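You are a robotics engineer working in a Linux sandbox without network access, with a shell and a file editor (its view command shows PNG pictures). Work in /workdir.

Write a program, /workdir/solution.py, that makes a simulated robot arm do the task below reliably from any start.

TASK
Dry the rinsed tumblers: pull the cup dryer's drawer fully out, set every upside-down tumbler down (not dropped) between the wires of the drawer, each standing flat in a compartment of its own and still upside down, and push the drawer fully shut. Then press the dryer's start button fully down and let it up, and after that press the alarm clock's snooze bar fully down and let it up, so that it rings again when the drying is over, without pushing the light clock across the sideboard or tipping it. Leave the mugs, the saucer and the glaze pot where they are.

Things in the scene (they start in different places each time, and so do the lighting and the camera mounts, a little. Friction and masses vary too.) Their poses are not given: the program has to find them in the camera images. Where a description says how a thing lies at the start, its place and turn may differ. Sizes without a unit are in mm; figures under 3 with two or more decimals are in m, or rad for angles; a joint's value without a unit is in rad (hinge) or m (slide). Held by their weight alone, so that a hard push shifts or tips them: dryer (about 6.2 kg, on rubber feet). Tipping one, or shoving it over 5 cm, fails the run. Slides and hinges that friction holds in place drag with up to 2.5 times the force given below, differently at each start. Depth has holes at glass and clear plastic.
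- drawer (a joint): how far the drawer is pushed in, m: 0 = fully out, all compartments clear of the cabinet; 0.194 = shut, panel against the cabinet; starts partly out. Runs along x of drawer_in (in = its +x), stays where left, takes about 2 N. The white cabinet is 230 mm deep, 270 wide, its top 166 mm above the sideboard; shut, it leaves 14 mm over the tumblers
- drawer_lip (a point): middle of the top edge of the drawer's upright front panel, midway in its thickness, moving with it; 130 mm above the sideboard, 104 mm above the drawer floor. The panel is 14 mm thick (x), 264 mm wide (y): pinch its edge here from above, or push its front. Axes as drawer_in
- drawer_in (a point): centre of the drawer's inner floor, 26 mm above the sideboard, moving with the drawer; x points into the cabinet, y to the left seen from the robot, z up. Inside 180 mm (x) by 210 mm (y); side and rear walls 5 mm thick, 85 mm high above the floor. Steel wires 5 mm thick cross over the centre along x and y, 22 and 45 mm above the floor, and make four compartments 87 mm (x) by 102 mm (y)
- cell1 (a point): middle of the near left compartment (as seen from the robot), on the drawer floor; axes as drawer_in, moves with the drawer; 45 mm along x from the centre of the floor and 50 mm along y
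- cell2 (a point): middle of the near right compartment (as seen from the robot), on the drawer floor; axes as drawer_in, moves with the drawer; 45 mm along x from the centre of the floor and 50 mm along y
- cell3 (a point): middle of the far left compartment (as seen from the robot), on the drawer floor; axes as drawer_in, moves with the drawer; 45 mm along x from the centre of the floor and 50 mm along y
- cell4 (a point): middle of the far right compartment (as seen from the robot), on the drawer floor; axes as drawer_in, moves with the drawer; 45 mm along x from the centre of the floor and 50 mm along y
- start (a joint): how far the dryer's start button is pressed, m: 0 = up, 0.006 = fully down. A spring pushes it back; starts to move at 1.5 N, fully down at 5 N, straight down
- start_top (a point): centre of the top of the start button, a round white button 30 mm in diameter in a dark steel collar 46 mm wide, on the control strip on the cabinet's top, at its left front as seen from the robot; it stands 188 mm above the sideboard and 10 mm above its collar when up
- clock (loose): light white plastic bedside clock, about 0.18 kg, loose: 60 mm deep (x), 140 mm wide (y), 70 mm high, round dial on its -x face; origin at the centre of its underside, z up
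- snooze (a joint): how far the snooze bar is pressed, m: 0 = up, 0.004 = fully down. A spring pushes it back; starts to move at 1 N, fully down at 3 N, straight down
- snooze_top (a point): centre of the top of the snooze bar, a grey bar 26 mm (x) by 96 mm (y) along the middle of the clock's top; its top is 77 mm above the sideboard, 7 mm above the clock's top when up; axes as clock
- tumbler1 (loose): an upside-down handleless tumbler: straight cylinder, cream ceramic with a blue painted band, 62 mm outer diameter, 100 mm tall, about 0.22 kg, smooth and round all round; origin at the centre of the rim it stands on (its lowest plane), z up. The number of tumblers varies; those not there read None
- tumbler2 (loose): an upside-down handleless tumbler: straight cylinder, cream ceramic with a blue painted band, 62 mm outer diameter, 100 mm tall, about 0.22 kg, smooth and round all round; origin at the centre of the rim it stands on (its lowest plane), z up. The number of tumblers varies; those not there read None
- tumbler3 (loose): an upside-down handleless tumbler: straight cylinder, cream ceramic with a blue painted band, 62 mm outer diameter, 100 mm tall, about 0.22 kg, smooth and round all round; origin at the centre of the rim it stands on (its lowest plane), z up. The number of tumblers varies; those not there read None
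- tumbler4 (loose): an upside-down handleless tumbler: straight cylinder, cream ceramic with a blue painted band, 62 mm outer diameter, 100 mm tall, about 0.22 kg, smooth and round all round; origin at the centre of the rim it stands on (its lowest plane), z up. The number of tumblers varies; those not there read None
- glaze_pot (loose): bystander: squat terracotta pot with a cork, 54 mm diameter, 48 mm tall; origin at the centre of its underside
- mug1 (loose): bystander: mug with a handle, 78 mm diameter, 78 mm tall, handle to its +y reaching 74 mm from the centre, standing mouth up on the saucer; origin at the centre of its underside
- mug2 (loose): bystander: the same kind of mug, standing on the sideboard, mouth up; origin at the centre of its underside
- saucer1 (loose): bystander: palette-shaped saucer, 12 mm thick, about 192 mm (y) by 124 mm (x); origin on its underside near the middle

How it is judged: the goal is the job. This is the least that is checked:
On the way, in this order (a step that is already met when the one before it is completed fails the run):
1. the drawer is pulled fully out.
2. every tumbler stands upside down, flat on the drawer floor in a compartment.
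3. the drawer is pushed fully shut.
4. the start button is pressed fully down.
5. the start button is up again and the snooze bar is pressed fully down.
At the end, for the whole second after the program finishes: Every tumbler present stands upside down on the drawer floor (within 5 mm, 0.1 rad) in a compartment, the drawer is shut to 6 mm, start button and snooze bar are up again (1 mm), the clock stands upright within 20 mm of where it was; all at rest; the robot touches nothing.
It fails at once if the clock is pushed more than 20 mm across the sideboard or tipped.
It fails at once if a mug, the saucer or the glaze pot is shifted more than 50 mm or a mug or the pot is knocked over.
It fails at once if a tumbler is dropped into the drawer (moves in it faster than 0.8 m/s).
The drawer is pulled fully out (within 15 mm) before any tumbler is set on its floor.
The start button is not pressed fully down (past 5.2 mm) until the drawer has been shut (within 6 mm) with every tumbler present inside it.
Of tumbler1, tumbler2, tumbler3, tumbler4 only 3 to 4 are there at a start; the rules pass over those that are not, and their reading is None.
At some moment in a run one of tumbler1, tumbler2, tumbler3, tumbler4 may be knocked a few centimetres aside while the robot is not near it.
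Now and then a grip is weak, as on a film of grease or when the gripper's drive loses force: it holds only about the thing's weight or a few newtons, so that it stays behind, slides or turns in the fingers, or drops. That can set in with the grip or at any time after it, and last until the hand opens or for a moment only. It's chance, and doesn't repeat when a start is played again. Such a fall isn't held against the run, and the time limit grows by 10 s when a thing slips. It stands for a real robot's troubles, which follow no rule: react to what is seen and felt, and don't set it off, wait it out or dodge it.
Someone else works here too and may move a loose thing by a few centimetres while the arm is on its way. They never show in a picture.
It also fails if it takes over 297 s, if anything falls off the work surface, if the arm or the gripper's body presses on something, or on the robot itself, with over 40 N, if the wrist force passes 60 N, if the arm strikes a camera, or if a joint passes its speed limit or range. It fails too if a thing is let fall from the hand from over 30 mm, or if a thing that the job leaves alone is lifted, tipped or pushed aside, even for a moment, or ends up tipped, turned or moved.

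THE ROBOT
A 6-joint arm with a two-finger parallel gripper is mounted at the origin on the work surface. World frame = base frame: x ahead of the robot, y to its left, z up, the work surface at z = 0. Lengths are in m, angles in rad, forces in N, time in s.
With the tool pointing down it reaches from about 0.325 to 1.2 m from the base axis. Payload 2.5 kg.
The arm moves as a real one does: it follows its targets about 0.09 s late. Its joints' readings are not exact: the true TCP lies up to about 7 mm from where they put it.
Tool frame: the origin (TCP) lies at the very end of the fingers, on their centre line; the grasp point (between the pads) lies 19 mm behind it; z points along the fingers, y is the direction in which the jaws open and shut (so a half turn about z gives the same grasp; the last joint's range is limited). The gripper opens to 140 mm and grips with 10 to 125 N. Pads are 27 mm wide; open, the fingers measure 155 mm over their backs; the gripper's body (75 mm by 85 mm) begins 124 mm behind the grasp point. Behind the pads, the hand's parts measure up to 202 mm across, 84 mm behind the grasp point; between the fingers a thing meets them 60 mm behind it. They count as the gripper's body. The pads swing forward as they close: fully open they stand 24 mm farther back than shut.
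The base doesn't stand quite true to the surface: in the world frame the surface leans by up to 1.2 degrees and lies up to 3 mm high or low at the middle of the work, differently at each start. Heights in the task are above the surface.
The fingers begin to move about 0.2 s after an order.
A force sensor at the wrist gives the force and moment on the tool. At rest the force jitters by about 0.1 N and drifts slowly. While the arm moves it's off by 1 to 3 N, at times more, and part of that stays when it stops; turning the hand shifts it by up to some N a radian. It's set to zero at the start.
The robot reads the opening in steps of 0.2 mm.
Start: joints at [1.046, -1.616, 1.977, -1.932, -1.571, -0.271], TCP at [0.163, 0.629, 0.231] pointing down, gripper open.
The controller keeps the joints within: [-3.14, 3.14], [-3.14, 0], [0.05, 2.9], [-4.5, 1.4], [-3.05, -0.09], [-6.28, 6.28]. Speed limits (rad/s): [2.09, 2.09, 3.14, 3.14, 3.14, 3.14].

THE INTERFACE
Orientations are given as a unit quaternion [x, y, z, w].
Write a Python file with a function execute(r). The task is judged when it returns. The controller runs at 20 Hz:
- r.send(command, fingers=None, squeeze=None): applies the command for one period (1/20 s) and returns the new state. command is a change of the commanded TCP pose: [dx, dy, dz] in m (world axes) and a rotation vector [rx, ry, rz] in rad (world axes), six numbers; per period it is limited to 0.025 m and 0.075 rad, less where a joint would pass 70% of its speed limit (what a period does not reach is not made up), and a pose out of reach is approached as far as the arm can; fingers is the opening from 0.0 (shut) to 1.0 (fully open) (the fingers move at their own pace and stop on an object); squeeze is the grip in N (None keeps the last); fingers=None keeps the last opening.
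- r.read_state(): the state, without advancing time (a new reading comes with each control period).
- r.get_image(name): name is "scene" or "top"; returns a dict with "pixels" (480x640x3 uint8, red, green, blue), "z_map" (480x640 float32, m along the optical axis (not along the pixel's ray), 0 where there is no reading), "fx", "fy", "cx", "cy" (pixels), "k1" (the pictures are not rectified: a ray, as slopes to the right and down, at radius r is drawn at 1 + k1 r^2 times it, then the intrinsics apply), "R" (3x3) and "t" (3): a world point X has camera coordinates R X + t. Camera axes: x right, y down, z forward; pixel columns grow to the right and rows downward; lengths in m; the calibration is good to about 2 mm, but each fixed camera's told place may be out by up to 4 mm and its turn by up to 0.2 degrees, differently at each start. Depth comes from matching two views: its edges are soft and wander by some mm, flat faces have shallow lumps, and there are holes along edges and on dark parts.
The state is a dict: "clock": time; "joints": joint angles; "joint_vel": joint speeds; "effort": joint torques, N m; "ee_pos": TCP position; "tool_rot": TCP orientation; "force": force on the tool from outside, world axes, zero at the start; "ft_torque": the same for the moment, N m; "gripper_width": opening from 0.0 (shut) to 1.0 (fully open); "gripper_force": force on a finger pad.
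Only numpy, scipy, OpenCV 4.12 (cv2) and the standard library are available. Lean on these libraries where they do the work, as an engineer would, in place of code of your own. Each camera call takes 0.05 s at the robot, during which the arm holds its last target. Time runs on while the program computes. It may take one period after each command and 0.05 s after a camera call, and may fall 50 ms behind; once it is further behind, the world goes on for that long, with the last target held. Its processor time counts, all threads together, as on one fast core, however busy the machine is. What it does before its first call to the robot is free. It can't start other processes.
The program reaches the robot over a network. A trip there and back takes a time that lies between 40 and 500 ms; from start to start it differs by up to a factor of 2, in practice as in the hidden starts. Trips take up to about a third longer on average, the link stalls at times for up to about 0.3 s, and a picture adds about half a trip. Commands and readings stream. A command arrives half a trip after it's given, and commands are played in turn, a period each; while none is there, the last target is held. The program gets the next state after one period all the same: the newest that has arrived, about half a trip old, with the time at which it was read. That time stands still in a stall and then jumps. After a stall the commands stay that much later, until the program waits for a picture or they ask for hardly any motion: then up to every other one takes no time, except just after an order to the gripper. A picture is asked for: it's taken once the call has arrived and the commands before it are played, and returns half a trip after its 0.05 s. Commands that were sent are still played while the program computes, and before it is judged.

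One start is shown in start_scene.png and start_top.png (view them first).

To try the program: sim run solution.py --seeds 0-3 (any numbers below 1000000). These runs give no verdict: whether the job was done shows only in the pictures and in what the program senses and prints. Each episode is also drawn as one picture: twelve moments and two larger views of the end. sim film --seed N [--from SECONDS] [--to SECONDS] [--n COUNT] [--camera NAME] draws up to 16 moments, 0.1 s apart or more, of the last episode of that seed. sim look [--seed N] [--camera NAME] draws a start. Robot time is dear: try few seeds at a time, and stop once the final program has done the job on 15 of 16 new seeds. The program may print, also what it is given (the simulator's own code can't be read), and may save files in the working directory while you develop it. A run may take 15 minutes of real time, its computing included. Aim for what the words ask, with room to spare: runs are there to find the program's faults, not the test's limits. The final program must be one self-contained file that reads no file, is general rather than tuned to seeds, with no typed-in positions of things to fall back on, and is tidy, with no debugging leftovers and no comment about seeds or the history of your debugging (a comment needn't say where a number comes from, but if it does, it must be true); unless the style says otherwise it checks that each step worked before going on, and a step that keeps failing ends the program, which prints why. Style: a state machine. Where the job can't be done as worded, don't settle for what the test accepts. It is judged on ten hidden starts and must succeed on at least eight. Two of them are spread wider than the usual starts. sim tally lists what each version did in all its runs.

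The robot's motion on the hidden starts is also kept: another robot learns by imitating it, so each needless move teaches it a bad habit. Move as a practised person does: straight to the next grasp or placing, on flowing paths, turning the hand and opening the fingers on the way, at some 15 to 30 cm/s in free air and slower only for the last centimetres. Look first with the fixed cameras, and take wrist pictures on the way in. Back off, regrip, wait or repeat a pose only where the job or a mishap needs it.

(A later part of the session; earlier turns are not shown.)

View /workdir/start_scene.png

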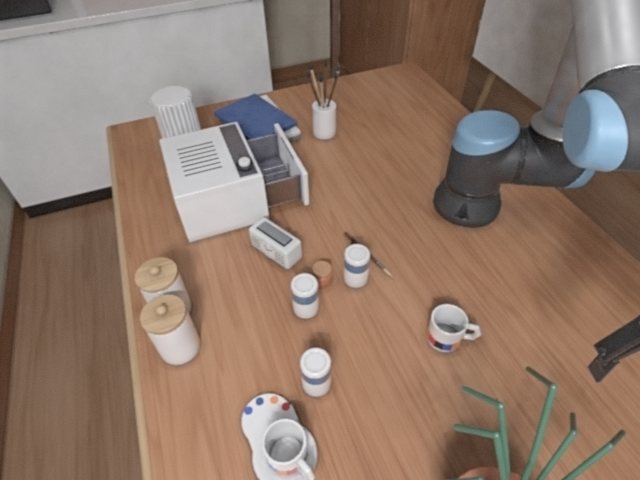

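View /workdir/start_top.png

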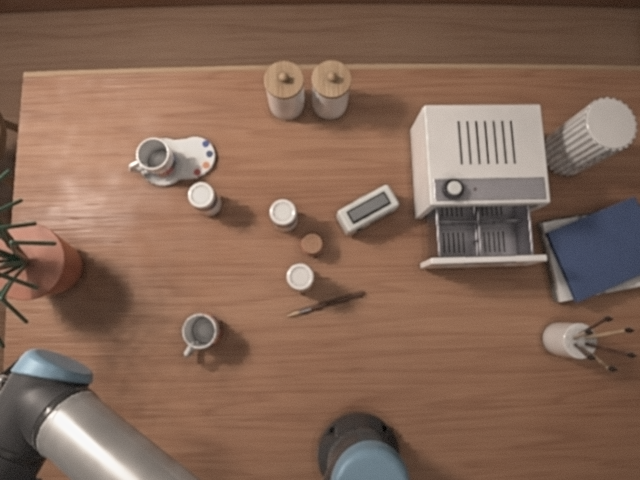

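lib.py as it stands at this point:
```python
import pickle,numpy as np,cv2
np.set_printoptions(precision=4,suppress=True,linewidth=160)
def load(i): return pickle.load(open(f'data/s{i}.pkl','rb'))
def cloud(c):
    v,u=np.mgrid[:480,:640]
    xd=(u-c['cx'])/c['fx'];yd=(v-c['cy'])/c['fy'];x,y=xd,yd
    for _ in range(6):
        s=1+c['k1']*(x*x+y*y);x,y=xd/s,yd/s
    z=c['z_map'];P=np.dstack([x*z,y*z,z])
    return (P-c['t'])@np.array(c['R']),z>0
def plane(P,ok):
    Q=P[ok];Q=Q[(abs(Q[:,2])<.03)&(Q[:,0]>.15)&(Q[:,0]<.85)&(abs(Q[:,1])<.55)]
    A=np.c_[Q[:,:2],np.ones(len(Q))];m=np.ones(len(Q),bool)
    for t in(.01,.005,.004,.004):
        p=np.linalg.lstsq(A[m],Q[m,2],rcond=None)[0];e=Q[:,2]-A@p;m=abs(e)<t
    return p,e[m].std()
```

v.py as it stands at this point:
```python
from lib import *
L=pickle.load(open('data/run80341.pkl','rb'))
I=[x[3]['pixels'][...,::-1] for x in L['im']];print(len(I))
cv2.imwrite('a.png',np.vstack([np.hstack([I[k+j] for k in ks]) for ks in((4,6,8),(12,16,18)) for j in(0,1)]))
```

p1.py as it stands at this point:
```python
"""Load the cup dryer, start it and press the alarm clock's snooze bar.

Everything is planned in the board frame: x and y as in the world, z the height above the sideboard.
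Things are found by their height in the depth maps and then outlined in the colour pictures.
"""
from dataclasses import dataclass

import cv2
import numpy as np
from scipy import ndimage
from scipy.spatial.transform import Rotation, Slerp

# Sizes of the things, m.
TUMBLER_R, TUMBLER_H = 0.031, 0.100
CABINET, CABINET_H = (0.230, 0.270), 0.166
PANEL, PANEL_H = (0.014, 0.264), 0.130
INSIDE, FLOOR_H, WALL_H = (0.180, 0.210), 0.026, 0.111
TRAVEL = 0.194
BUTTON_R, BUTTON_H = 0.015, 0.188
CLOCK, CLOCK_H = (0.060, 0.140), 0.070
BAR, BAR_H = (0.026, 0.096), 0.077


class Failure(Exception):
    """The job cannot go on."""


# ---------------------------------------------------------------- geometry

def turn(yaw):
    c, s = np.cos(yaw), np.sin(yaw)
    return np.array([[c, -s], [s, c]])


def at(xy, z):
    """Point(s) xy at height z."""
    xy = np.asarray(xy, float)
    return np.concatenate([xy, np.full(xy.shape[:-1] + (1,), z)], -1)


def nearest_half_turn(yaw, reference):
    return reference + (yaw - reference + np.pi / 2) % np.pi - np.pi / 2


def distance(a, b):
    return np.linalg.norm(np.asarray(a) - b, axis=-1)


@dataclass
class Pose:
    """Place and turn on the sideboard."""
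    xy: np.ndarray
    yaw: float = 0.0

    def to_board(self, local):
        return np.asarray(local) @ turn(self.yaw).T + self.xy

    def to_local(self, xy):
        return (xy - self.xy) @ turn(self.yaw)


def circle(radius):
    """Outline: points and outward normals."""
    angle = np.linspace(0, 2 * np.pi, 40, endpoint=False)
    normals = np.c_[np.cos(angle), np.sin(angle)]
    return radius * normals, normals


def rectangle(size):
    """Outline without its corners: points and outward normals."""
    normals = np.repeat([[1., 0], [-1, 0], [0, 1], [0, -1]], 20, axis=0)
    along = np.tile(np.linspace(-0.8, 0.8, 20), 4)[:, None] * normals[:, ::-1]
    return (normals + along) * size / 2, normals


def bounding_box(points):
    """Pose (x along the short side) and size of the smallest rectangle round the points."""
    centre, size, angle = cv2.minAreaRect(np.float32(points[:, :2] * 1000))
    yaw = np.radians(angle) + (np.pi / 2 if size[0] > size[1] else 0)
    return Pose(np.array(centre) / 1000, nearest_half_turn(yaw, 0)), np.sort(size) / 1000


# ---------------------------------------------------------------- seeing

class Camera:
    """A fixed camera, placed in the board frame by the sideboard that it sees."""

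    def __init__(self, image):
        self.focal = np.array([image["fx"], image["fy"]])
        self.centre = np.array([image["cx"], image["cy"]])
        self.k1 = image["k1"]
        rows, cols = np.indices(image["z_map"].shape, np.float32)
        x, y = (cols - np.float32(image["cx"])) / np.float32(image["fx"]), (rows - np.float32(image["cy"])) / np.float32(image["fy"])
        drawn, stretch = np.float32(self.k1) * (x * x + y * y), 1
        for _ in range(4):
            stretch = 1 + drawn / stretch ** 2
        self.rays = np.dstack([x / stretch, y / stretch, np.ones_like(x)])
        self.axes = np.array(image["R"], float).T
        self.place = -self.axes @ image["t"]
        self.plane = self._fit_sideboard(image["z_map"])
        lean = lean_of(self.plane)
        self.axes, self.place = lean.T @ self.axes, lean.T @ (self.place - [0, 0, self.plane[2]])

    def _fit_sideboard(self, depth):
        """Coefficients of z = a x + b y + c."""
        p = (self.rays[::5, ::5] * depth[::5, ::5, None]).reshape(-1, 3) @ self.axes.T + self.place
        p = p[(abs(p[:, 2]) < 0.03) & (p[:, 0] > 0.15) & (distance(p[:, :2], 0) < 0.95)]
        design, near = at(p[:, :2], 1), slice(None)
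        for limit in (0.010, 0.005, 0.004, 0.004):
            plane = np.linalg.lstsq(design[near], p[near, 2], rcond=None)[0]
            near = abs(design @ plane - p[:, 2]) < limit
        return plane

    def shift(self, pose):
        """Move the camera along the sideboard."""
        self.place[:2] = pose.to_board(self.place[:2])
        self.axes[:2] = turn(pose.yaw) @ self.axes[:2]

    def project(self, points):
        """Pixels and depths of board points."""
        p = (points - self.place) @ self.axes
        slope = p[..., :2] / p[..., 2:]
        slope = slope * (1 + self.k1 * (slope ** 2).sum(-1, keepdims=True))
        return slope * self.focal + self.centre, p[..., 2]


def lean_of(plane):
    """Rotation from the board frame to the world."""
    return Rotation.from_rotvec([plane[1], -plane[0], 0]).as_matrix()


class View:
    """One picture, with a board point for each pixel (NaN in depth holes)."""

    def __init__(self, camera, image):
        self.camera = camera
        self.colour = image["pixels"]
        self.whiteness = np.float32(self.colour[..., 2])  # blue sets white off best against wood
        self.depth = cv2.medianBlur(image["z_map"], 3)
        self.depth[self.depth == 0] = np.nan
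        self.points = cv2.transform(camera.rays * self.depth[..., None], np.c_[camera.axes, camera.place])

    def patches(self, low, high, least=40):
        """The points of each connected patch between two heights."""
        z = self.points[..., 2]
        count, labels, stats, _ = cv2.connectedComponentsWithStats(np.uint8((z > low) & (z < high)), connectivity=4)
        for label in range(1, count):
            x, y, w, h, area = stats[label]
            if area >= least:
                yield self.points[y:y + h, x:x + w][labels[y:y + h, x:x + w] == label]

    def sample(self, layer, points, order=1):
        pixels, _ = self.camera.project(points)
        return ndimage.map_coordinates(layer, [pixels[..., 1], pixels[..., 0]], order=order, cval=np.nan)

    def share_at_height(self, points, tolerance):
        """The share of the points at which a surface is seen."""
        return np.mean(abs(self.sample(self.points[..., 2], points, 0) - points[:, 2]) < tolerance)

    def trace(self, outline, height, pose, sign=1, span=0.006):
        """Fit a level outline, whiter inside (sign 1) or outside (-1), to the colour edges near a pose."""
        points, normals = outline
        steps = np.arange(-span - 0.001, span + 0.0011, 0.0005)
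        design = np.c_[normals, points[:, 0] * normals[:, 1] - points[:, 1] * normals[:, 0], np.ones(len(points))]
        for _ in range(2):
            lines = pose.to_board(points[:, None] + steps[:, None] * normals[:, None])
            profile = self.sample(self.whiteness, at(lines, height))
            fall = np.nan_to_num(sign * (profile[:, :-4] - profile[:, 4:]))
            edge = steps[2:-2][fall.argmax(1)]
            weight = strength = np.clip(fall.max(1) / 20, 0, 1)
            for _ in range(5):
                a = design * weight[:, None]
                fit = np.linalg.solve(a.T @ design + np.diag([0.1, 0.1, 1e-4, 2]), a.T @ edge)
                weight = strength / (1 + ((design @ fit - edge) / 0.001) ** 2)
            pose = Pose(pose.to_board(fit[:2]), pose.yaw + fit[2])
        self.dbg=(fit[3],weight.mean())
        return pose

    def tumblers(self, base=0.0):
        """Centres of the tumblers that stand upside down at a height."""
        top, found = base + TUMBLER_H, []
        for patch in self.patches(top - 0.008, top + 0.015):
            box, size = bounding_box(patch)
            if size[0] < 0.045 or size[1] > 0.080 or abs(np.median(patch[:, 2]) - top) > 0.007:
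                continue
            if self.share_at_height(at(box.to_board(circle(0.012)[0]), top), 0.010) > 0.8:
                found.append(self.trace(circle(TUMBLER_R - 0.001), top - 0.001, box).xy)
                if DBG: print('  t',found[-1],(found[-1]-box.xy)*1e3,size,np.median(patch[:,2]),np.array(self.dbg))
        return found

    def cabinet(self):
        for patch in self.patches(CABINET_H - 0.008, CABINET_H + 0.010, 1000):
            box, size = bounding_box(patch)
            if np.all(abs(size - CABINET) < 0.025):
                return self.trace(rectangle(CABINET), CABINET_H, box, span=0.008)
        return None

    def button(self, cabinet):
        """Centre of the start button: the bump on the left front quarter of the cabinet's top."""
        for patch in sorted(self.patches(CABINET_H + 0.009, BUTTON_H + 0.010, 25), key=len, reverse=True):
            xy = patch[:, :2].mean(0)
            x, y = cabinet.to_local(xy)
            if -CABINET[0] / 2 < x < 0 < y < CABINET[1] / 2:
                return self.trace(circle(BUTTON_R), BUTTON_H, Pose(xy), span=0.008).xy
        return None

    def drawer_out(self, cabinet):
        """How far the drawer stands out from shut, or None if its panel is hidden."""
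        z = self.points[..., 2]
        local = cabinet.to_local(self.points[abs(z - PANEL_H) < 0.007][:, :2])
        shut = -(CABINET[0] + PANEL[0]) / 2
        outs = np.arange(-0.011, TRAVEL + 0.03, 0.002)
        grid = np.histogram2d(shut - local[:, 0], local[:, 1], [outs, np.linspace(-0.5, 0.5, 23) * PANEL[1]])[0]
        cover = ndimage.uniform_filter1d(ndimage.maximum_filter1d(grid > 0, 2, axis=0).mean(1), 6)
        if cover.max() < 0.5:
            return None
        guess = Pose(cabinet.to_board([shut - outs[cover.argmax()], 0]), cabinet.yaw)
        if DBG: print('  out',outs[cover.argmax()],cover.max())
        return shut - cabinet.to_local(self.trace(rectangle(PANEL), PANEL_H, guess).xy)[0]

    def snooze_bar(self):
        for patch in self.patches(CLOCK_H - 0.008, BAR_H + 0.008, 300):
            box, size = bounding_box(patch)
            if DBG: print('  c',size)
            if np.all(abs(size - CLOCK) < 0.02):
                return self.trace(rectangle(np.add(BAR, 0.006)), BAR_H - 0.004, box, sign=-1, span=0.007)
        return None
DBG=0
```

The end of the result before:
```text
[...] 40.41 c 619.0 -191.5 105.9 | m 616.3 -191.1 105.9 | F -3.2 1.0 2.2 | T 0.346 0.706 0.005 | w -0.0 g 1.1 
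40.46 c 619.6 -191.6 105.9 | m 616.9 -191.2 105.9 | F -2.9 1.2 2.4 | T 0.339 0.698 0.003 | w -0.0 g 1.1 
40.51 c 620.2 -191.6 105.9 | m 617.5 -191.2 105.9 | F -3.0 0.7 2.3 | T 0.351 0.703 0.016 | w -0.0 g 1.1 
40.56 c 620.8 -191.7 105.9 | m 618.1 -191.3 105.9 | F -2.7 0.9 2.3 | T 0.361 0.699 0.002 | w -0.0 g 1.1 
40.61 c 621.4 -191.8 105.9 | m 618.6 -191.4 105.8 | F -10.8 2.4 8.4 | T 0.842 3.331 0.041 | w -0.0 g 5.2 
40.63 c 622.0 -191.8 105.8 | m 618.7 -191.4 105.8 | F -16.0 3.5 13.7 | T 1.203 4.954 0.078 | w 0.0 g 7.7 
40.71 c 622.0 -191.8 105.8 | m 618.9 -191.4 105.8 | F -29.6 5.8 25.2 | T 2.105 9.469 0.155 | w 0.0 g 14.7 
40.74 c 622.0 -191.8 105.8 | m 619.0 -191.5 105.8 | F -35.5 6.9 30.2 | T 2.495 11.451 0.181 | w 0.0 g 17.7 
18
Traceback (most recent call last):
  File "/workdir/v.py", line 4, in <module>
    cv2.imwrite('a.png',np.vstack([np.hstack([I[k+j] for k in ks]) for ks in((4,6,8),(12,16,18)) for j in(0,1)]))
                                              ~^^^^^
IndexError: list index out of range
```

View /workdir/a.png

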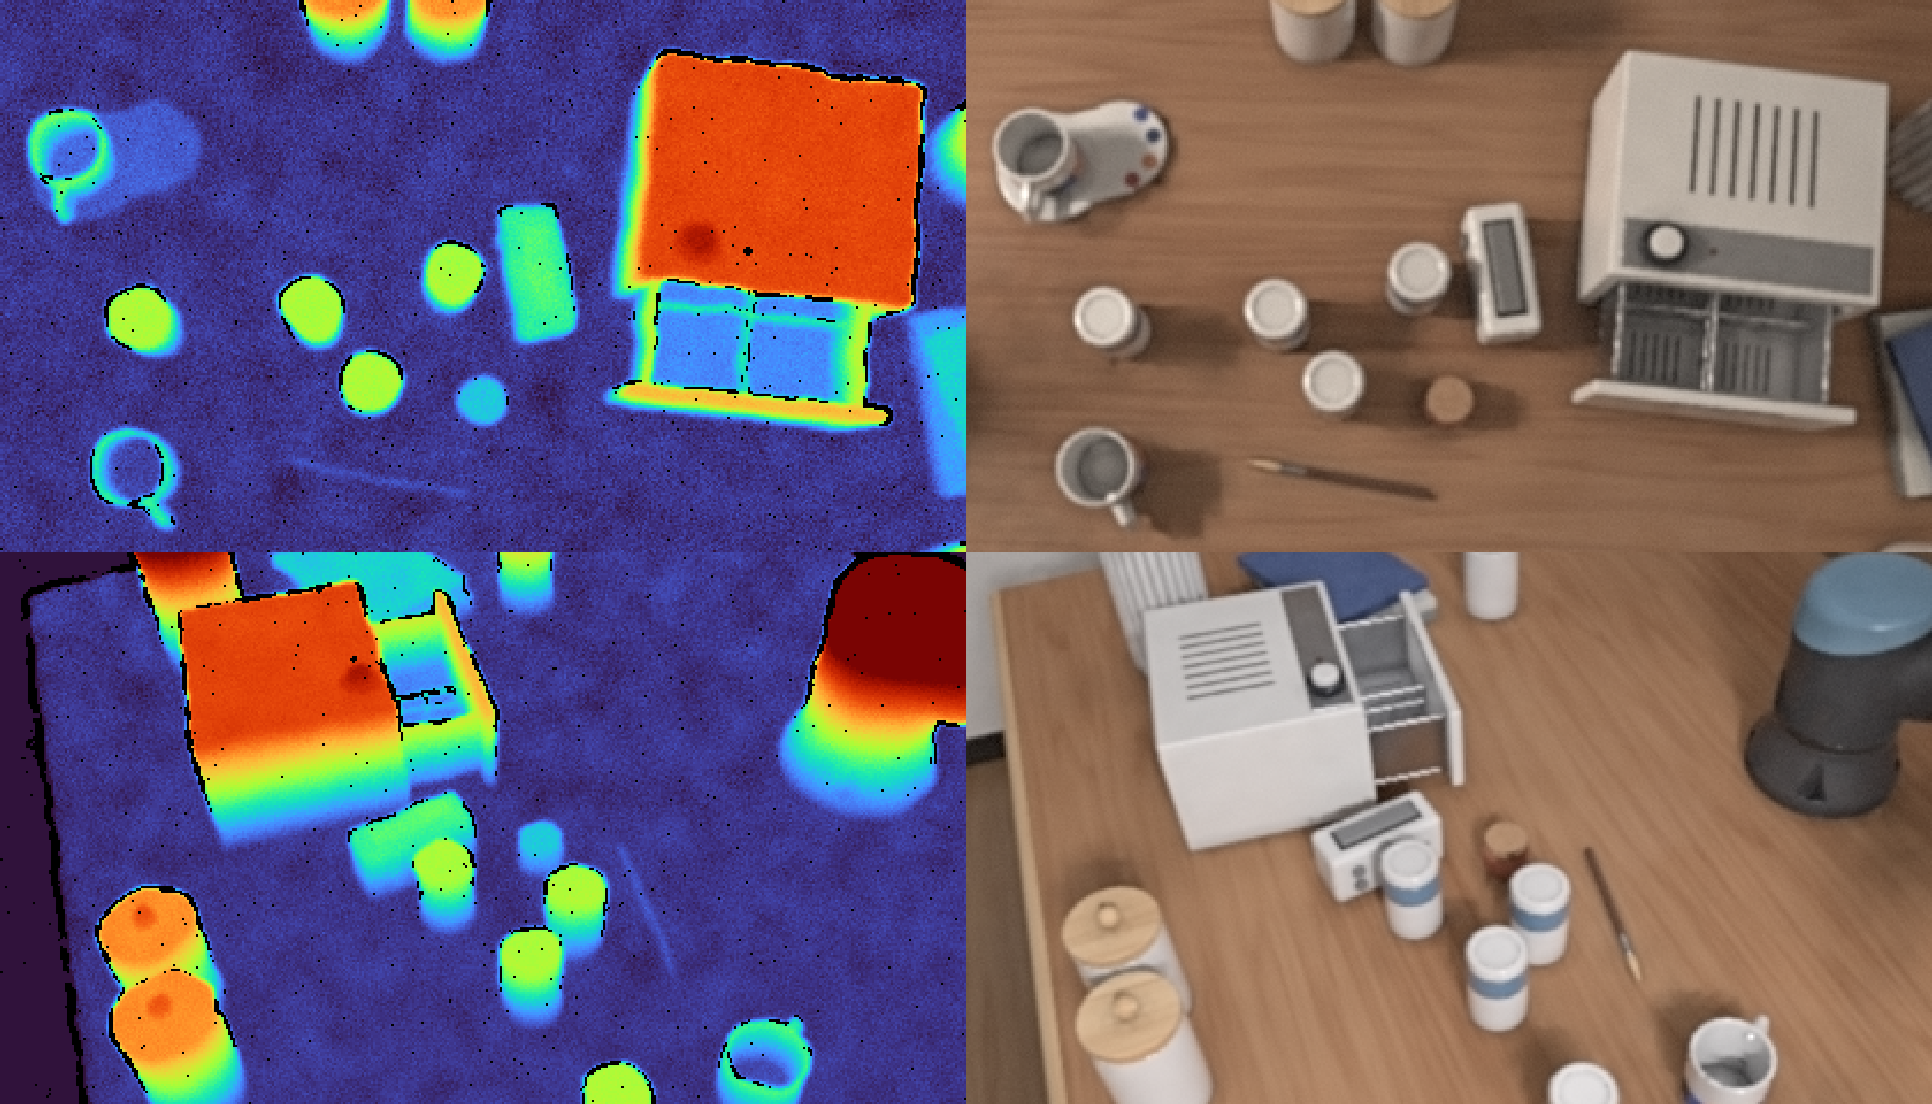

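```bash
cd /workdir; cat > v.py <<'E'
from lib import *
from p1 import *
L=pickle.load(open('data/run80341.pkl','rb'))
I=[x[3]['pixels'][...,::-1] for x in L['im']];print(len(I))
cv2.imwrite('a.png',np.vstack([np.hstack([I[k+j] for k in (4,6,12)]) for j in(0,1)]))
c=Camera(L['im'][1][3]);o=[]
for k in (3,5,7,9,15,17):
    v=View(c,L['im'][k][3]);s=L['im'][k][2];u=c.project(s['ee_pos'])[0].astype(int);y=max(u[1]-70,0)
    sl=np.s_[y:y+140,u[0]-40:u[0]+40];h=v.points[...,2]-s['ee_pos'][2]
    im=cv2.applyColorMap(np.clip(np.nan_to_num(h+.1)/.25*255,0,255).astype('u1'),cv2.COLORMAP_TURBO);im[np.isnan(h)]=0
    o.append(np.vstack([cv2.resize(a[sl],None,fx=4,fy=4,interpolation=cv2.INTER_CUBIC) for a in(I[k],im)]))
cv2.imwrite('b.png',np.hstack(o))
E
python3 v.py
```

View /workdir/a.png

View /workdir/b.png

```text
18
```

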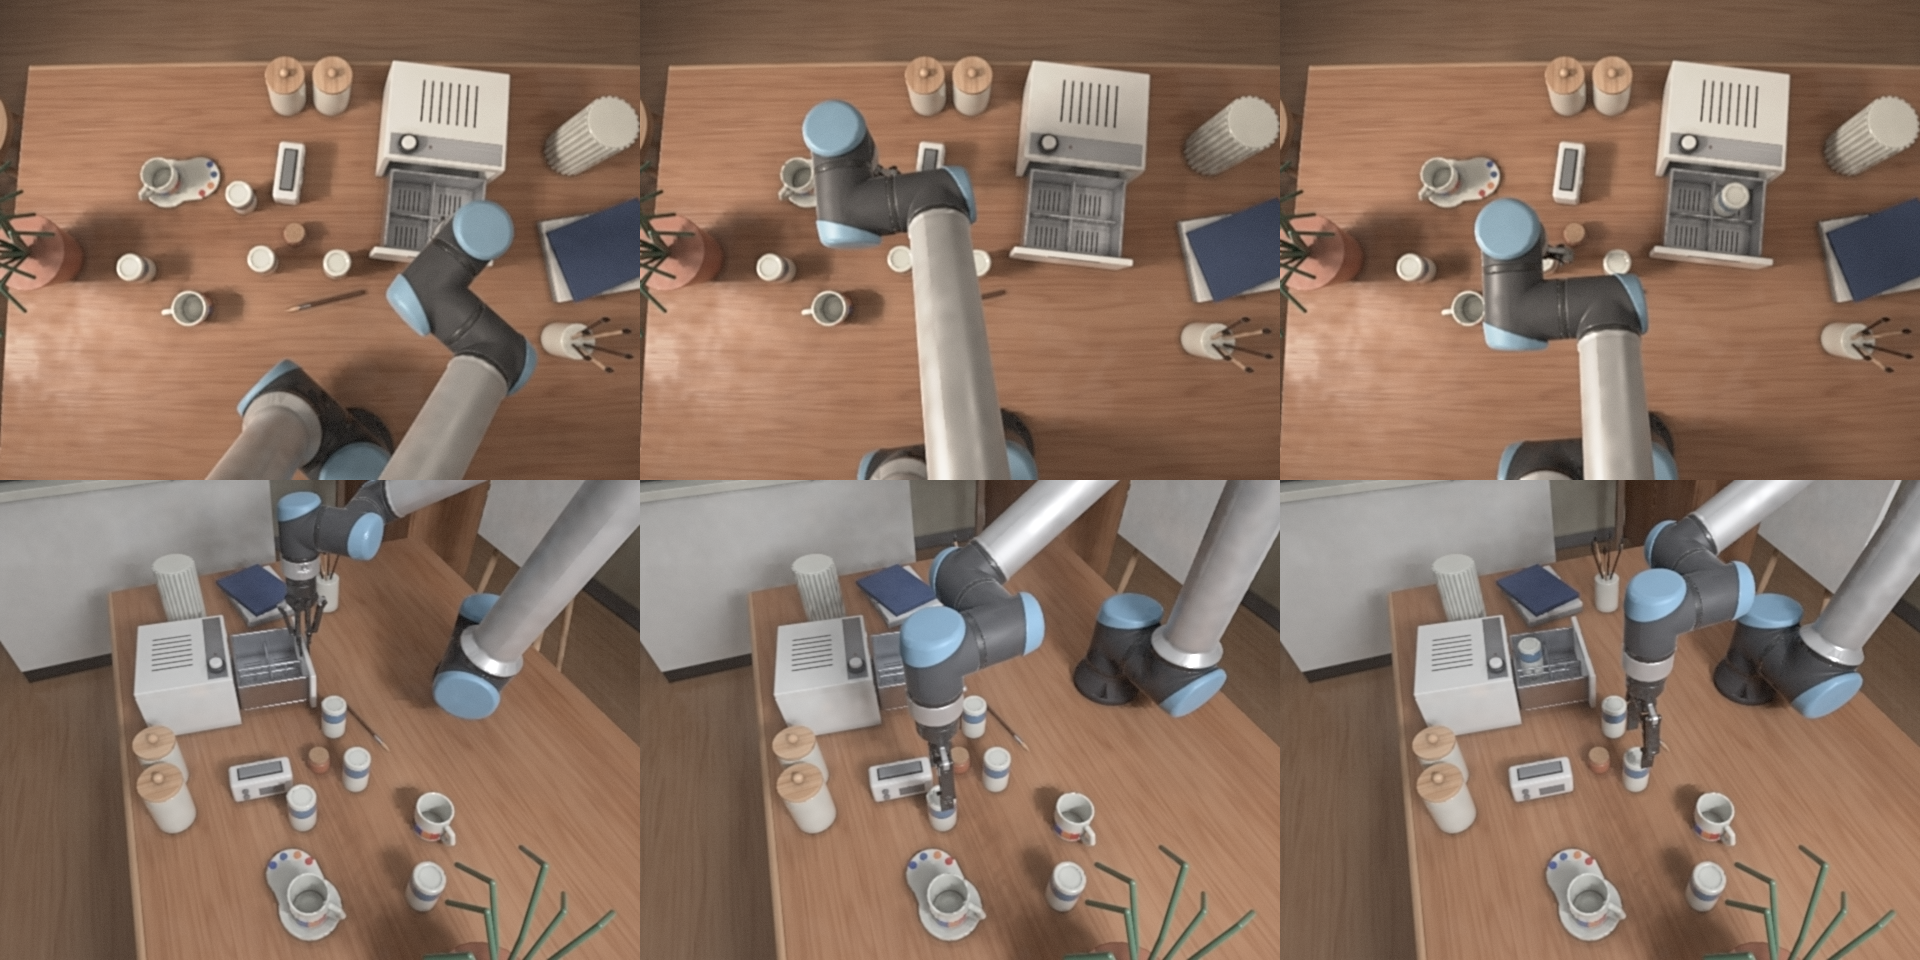

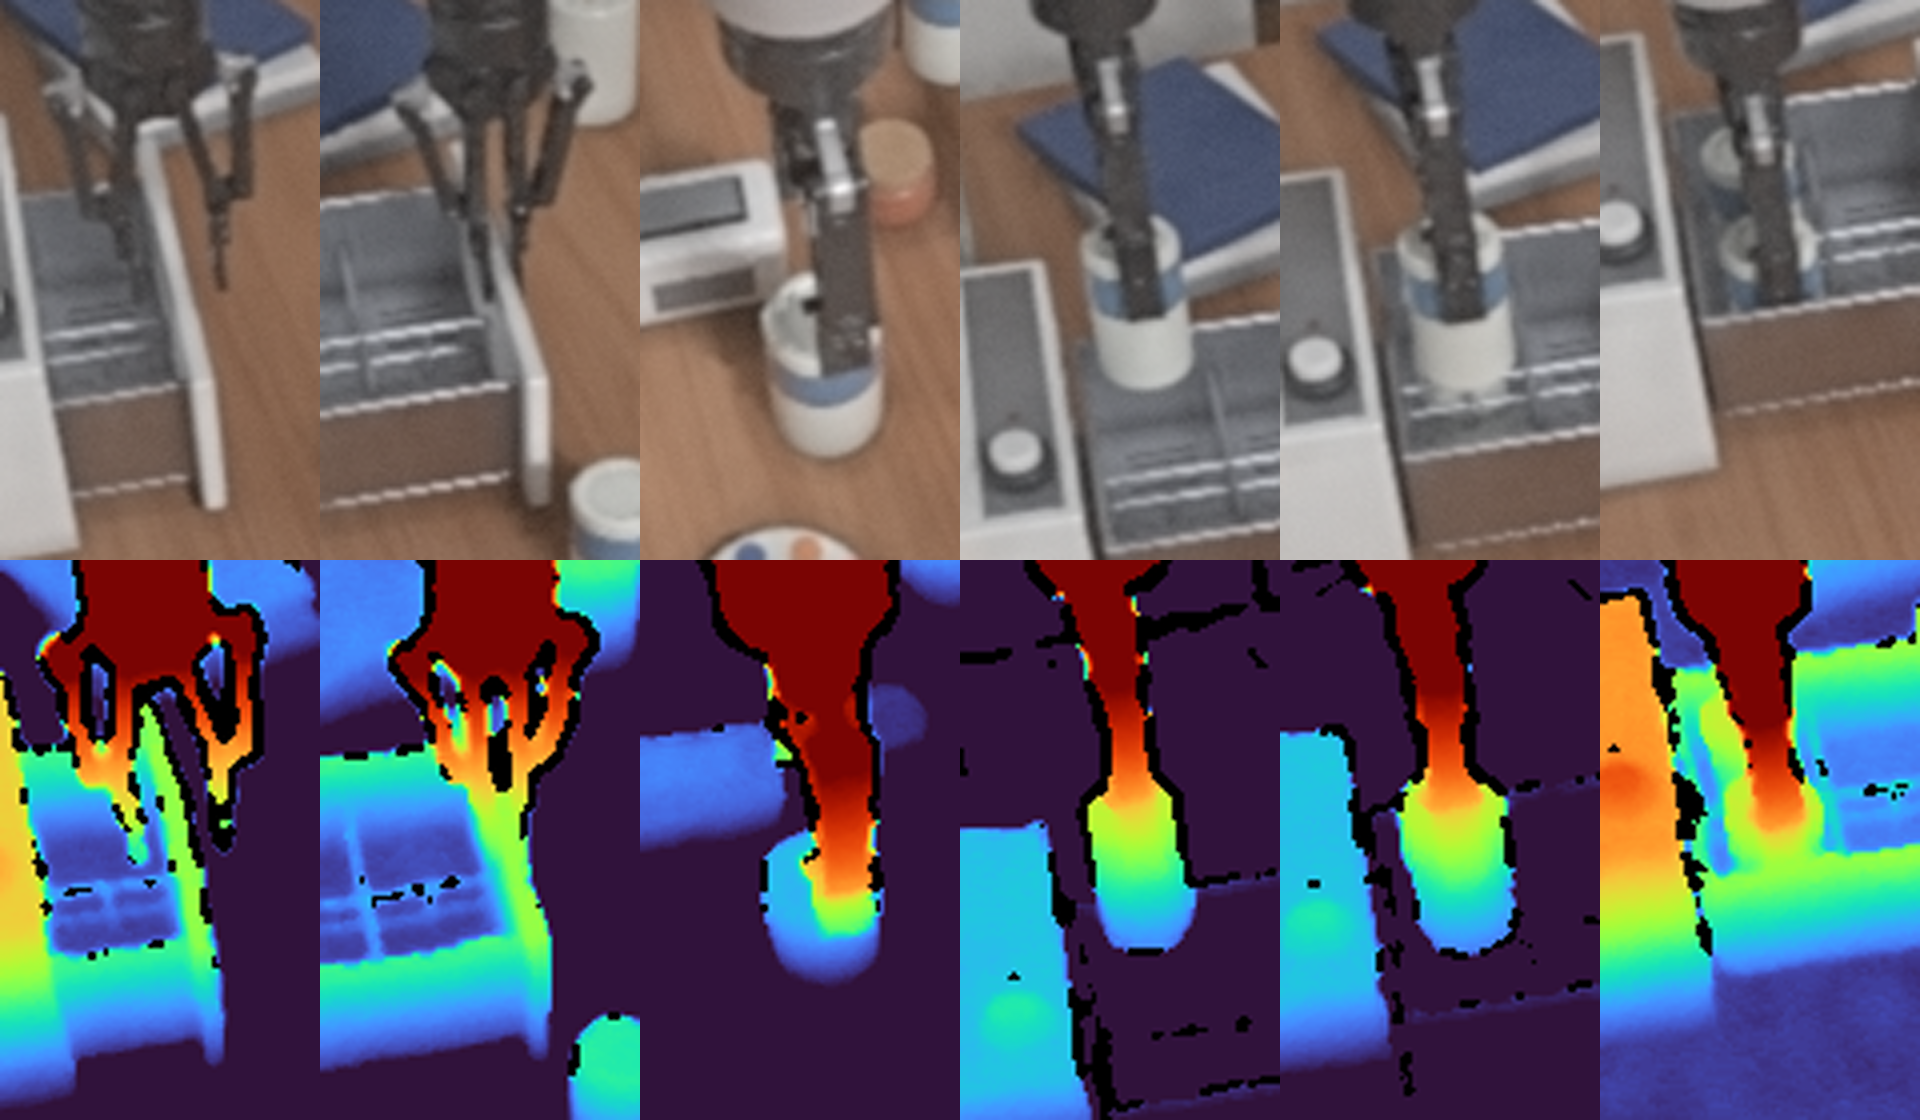

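```bash
cd /workdir; python3 - <<'E'
s=open('p1.py').read()
i=s.index('    def trace(')
s=s[:i]+'''    def trace(self, outline, height, pose, sign=1, span=0.006):
        """Fit a level outline, whiter inside (sign 1) or outside (-1), to the colour edges near a pose.

        Returns the pose and the share of the outline that lies on an edge.
        """
        points, normals = outline
        steps = np.arange(-span - 0.001, span + 0.0011, 0.0005)
        design = np.c_[normals, points[:, 0] * normals[:, 1] - points[:, 1] * normals[:, 0], np.ones(len(points))]
        for _ in range(2):
            lines = pose.to_board(points[:, None] + steps[:, None] * normals[:, None])
            profile = self.sample(self.whiteness, at(lines, height))
            fall = np.nan_to_num(sign * (profile[:, :-4] - profile[:, 4:]))
            peaks = (fall == ndimage.maximum_filter1d(fall, 7, axis=1)) & (fall >= 0.4 * fall.max(1, keepdims=True))
            edge = steps[2:-2][peaks.argmax(1)]  # the innermost edge: the others belong to the side faces
            weight = strength = np.clip(fall.max(1) / 20, 0, 1)
            for _ in range(5):
                a = design * weight[:, None]
                fit = np.linalg.solve(a.T @ design + np.diag([0.1, 0.1, 1e-4, 5]), a.T @ edge)
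                weight = strength / (1 + ((design @ fit - edge) / 0.001) ** 2)
            pose = Pose(pose.to_board(fit[:2]), pose.yaw + fit[2])
        return pose, weight.mean()

    def level_faces(self, low, high):
        """Bounding boxes of the faces between two heights that are at least 28 mm wide, seen from above."""
        cell, corner = 0.004, np.array([0, -1.0])
        z = self.points[..., 2]
        xy = self.points[(z > low) & (z < high)][:, :2]
        cells = np.int32((xy - corner) / cell).clip(0, [299, 499])
        grid = np.zeros((300, 500), np.uint8)
        grid[cells[:, 0], cells[:, 1]] = 1
        grid = cv2.morphologyEx(grid, cv2.MORPH_CLOSE, cv2.getStructuringElement(cv2.MORPH_CROSS, (3, 3)))
        grid = cv2.morphologyEx(grid, cv2.MORPH_OPEN, cv2.getStructuringElement(cv2.MORPH_ELLIPSE, (7, 7)))
        for contour in cv2.findContours(grid, cv2.RETR_EXTERNAL, cv2.CHAIN_APPROX_SIMPLE)[0]:
            yield bounding_box((contour[:, 0, ::-1] + 0.5) * cell + corner)

    def tumblers(self):
        """Centres of the tumblers that stand upside down on the sideboard."""
        return [self.trace(circle(TUMBLER_R - 0.001), TUMBLER_H - 0.001, box)[0].xy
                for box, size in self.level_faces(TUMBLER_H - 0.009, TUMBLER_H + 0.012)
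                if size[0] > 0.040 and size[1] < 0.075
                and self.share_at_height(at(box.to_board(circle(0.012)[0]), TUMBLER_H), 0.010) > 0.8]

    def tumbler_wall(self, xy, low, high):
        """Centre of the upright tumbler near xy from its wall between two heights, or None."""
        z = self.points[..., 2]
        points = self.points[(z > low) & (z < high)][:, :2]
        points = points[distance(points, xy) < TUMBLER_R + 0.020]
        facing = (self.camera.place[:2] - xy) / distance(self.camera.place[:2], xy)
        for gate in (0.020, 0.012, 0.008, 0.005, 0.005):
            radius = distance(points, xy)
            normals = (points - xy) / radius[:, None]
            on = (abs(radius - TUMBLER_R) < gate) & (normals @ facing > 0.3)
            if on.sum() < 40:
                return None
            xy = xy + np.linalg.lstsq(normals[on], radius[on] - TUMBLER_R, rcond=None)[0]
        return xy

    def cabinet(self):
        for box, size in self.level_faces(CABINET_H - 0.008, BUTTON_H + 0.005):
            if np.all(abs(size - CABINET) < 0.025):
                return self.trace(rectangle(CABINET), CABINET_H, box, span=0.008)[0]
        return None

    def button(self, cabinet):
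        """Centre of the start button: the bump on the left front quarter of the cabinet's top."""
        bump = self.points[abs(self.points[..., 2] - BUTTON_H) < 0.012][:, :2]
        bump = bump[np.all(abs(cabinet.to_local(bump) / CABINET - [-0.25, 0.25]) < 0.25, axis=1)]
        if len(bump) < 20:
            return None
        return self.trace(circle(BUTTON_R), BUTTON_H, Pose(np.median(bump, axis=0)), span=0.008)[0].xy

    def drawer_out(self, cabinet):
        """How far the drawer stands out from shut, or None if its panel is hidden."""
        local = cabinet.to_local(self.points[abs(self.points[..., 2] - PANEL_H) < 0.007][:, :2])
        outs = np.arange(-0.011, TRAVEL + 0.03, 0.002)
        grid = np.histogram2d(PANEL_SHUT - local[:, 0], local[:, 1], [outs, np.linspace(-0.5, 0.5, 23) * PANEL[1]])[0]
        cover = ndimage.uniform_filter1d(ndimage.maximum_filter1d(grid > 0, 2, axis=0).mean(1), 6)
        if cover.max() < 0.3:
            return None
        guess = Pose(cabinet.to_board([PANEL_SHUT - outs[cover.argmax()], 0]), cabinet.yaw)
        return PANEL_SHUT - cabinet.to_local(self.trace(rectangle(PANEL), PANEL_H, guess)[0].xy)[0]

    def snooze_bar(self):
        for box, size in self.level_faces(CLOCK_H - 0.008, BAR_H + 0.008):
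            if np.all(abs(size - CLOCK) < 0.025):
                # The bar sits in a dark surround, so the dark patch is a little larger than the bar.
                bar, share = self.trace(rectangle(np.add(BAR, 0.007)), CLOCK_H + 0.002, box, sign=-1, span=0.008)
                if share > 0.25:
                    return bar
        return None
'''
i=s.index('    def patches(');j=s.index('    def sample(')
s=s[:i]+s[j:]
s=s.replace("TRAVEL = 0.194\n","TRAVEL = 0.194\nPANEL_SHUT = -(CABINET[0] + PANEL[0]) / 2  # x of the shut panel's middle, from the cabinet's centre\n")
open('p1.py','w').write(s)
E
cat > v.py <<'E'
from lib import *
import time
from p1 import *
mm=lambda a:(1e3*np.array(a)).round(1).tolist()
for i in range(12):
    d=load(i);R={}
    for n in('top','scene'):
        t=time.time();c=Camera(d[n]);v=View(c,d[n]);T=v.tumblers();cab=v.cabinet();b=v.button(cab);o=v.drawer_out(cab);s=v.snooze_bar()
        print(i,n,len(T),round(cab.yaw,4),mm(cab.to_local(b)),mm(o),s and round(s.yaw,3),round(time.time()-t,3),end=' | ');R[n]=T,cab,b,s
    A,B=R['top'],R['scene']
    print('\n   diffs',[ mm(a-min(B[0],key=lambda b:distance(a,b))) for a in A[0]],'cab',mm(A[1].xy-B[1].xy),'bar',A[3] and B[3] and mm(A[3].xy-B[3].xy),'wall',[mm(v.tumbler_wall(t,.015,.055)-t) for t in T])
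L=pickle.load(open('data/run80341.pkl','rb'));C={x[0]:Camera(x[3]) for x in L['im'][:2]};K={x[0]:View(C[x[0]],x[3]).cabinet() for x in L['im'][:2]}
for n,_,s,im in L['im']:
    v=View(C[n],im);c=v.cabinet();w=v.tumbler_wall(s['ee_pos'][:2],.15,.19);print(n,c and mm(c.xy-K[n].xy),v.drawer_out(K[n]),len(v.tumblers()),w is not None and mm(w-s['ee_pos'][:2]))
E
python3 v.py
```

```text
0 top 4 -0.1199 [-82.6, 84.9] 86.9 -1.692 0.026 | 0 scene 4 -0.1164 [-81.7, 86.4] 87.4 1.447 0.021 | 
   diffs [[7.3, -1.1], [8.2, 0.9], [8.1, 0.1], [8.4, 1.2]] cab [8.3, -0.9] bar [8.7, 0.8] wall [[-1.4, -2.2], [-1.5, -3.5], [-0.1, -4.1], [-1.0, -1.8]]
1 top 4 0.1081 [-83.2, 84.8] 113.6 -0.356 0.02 | 1 scene 4 0.1094 [-81.5, 86.7] 115.9 -0.355 0.02 | 
   diffs [[-2.8, 6.7], [-2.2, 6.4], [-2.3, 7.8], [-2.9, 5.7]] cab [-3.2, 7.2] bar [-2.0, 7.5] wall [[-1.8, -0.8], [-1.1, -1.2], [1.1, -1.0], [-3.1, -2.6]]
2 top 4 -0.0981 [-81.4, 85.4] 97.2 -1.409 0.018 | 2 scene 4 -0.1004 [-81.4, 91.3] 99.1 -1.419 0.018 | 
   diffs [[6.0, -6.8], [5.3, -5.2], [6.1, -3.4], [5.3, -3.9]] cab [5.8, -0.1] bar [7.0, -2.2] wall [[-1.8, -7.7], [-3.5, -5.8], [-1.5, -2.8], [-4.4, -3.7]]
3 top 3 0.0251 [-80.6, 85.4] 122.3 -0.801 0.017 | 3 scene 3 0.0225 [-81.2, 91.3] 124.7 -0.801 0.017 | 
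   diffs [[-2.0, -4.4], [-1.7, -4.2], [-0.0, -3.8]] cab [-3.1, -1.3] bar [-0.6, -2.4] wall [[-1.9, -4.9], [-3.0, -3.6], [-1.2, -2.5]]
4 top 3 -0.1042 [-82.6, 85.7] 98.1 -0.528 0.022 | 4 scene 3 -0.0999 [-81.9, 90.0] 97.9 -0.532 0.018 | 
   diffs [[-1.3, -5.0], [-0.0, -1.0], [-1.6, -3.0]] cab [-3.2, -7.7] bar [-0.8, -5.5] wall [[-2.6, -3.0], [-2.2, -1.2], [-1.7, -3.6]]
5 top 4 -0.0538 [-82.3, 84.7] 125.4 0.77 0.023 | 5 scene 4 -0.0511 [-81.0, 88.0] 126.5 0.775 0.018 | 
   diffs [[-1.6, -3.3], [-1.1, -1.1], [-3.8, -2.6], [-2.4, -1.8]] cab [-3.7, -2.9] bar [-1.6, -0.7] wall [[-0.9, -3.1], [-3.7, -2.2], [-1.6, -4.4], [-1.4, -3.8]]
6 top 3 -0.0287 [-81.4, 85.3] 78.1 0.491 0.021 | 6 scene 3 -0.0256 [-80.3, 84.1] 78.2 0.496 0.017 | 
   diffs [[-6.0, -5.4], [-6.5, -6.7], [-6.6, -5.1]] cab [-6.1, -10.5] bar [-4.9, -7.0] wall [[-0.2, -2.8], [-1.9, -1.6], [-1.3, -0.5]]
7 top 4 -0.0665 [-82.2, 84.3] 112.7 -1.255 0.019 | 7 scene 4 -0.0663 [-81.5, 89.7] 114.2 -1.259 0.017 | 
   diffs [[0.9, -2.7], [0.8, -1.9], [0.5, -3.1], [2.1, -1.5]] cab [2.1, 1.0] bar [2.0, -0.8] wall [[-0.7, -3.4], [-0.2, -1.5], [-3.3, -3.5], [-3.0, -0.6]]
8 top 4 0.0692 [-81.9, 85.2] 85.0 -1.012 0.018 | 8 scene 4 0.0658 [-80.9, 89.2] 84.8 -1.011 0.018 | 
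   diffs [[-2.9, -3.9], [-2.8, -2.0], [-3.5, -3.4], [-3.2, -2.4]] cab [-2.6, -5.0] bar [-2.3, -3.0] wall [[-0.8, -4.9], [-0.6, -2.9], [-1.3, -0.4], [-0.8, -2.6]]
9 top 4 0.0676 [-82.4, 84.8] 92.1 1.168 0.019 | 9 scene 4 0.0629 [-81.0, 90.3] 93.5 1.166 0.018 | 
   diffs [[6.8, -4.5], [5.9, -4.5], [7.0, -2.6], [6.7, -3.3]] cab [5.6, -1.0] bar [6.4, -2.0] wall [[-0.6, -3.8], [-3.0, -7.0], [0.3, -3.0], [-1.6, -2.1]]
10 top 3 -0.0857 [-81.8, 85.4] 102.4 -1.386 0.02 | 10 scene 3 -0.082 [-80.9, 87.4] 102.6 -1.388 0.018 | 
   diffs [[-1.6, -5.9], [-1.9, -6.0], [-1.4, -3.7]] cab [-1.9, -7.3] bar [-1.0, -5.6] wall [[-1.2, -4.0], [-1.6, -3.3], [-1.9, -2.0]]
11 top 4 -0.1093 [-82.4, 85.3] 121.3 -0.703 0.021 | 11 scene 4 -0.1143 [-81.3, 88.0] 121.3 -0.706 0.017 | 
   diffs [[-3.0, -0.7], [-3.4, -1.8], [-3.6, 0.5], [-4.2, -2.3]] cab [-2.7, -0.8] bar [-2.5, 0.5] wall [[-1.7, -3.2], [-0.2, -2.3], [-1.3, -3.3], [-3.2, -5.3]]
top [0.0, 0.0] 0.08688100275844514 4 False
scene [0.0, 0.0] 0.08741647462426648 4 False
top [-0.3, 0.1] 0.08607358110993048 4 False
scene [0.1, -0.5] 0.08727266171614036 4 False
top [-2.3, 0.4] 0.19519275329497765 4 False
scene [-2.6, -0.8] 0.1962539932900248 4 [-12.3, -11.2]
top [-2.2, 0.1] 0.19466934818861303 2 False
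scene [-2.2, -0.4] None 3 False
top [-2.7, 0.6] 0.19473685912895766 3 False
scene [-2.5, -0.6] 0.19483943260190256 3 [-7.5, 5.1]
top [-2.6, 0.5] 0.19337658348887976 3 False
scene [-2.5, -0.6] 0.1940585545096446 3 False
top [-2.1, 0.4] 0.19354191428816137 2 False
scene [-2.5, -0.7] 0.19372318159696328 2 False
top [-2.9, 4.7] 0.1933773009477695 2 False
scene [-2.1, -0.6] 0.1941304089917863 2 [-7.1, 5.0]
top [-2.6, 0.4] 0.19162124696947275 2 False
scene [-2.1, 0.3] 0.1920812485597223 2 False
```

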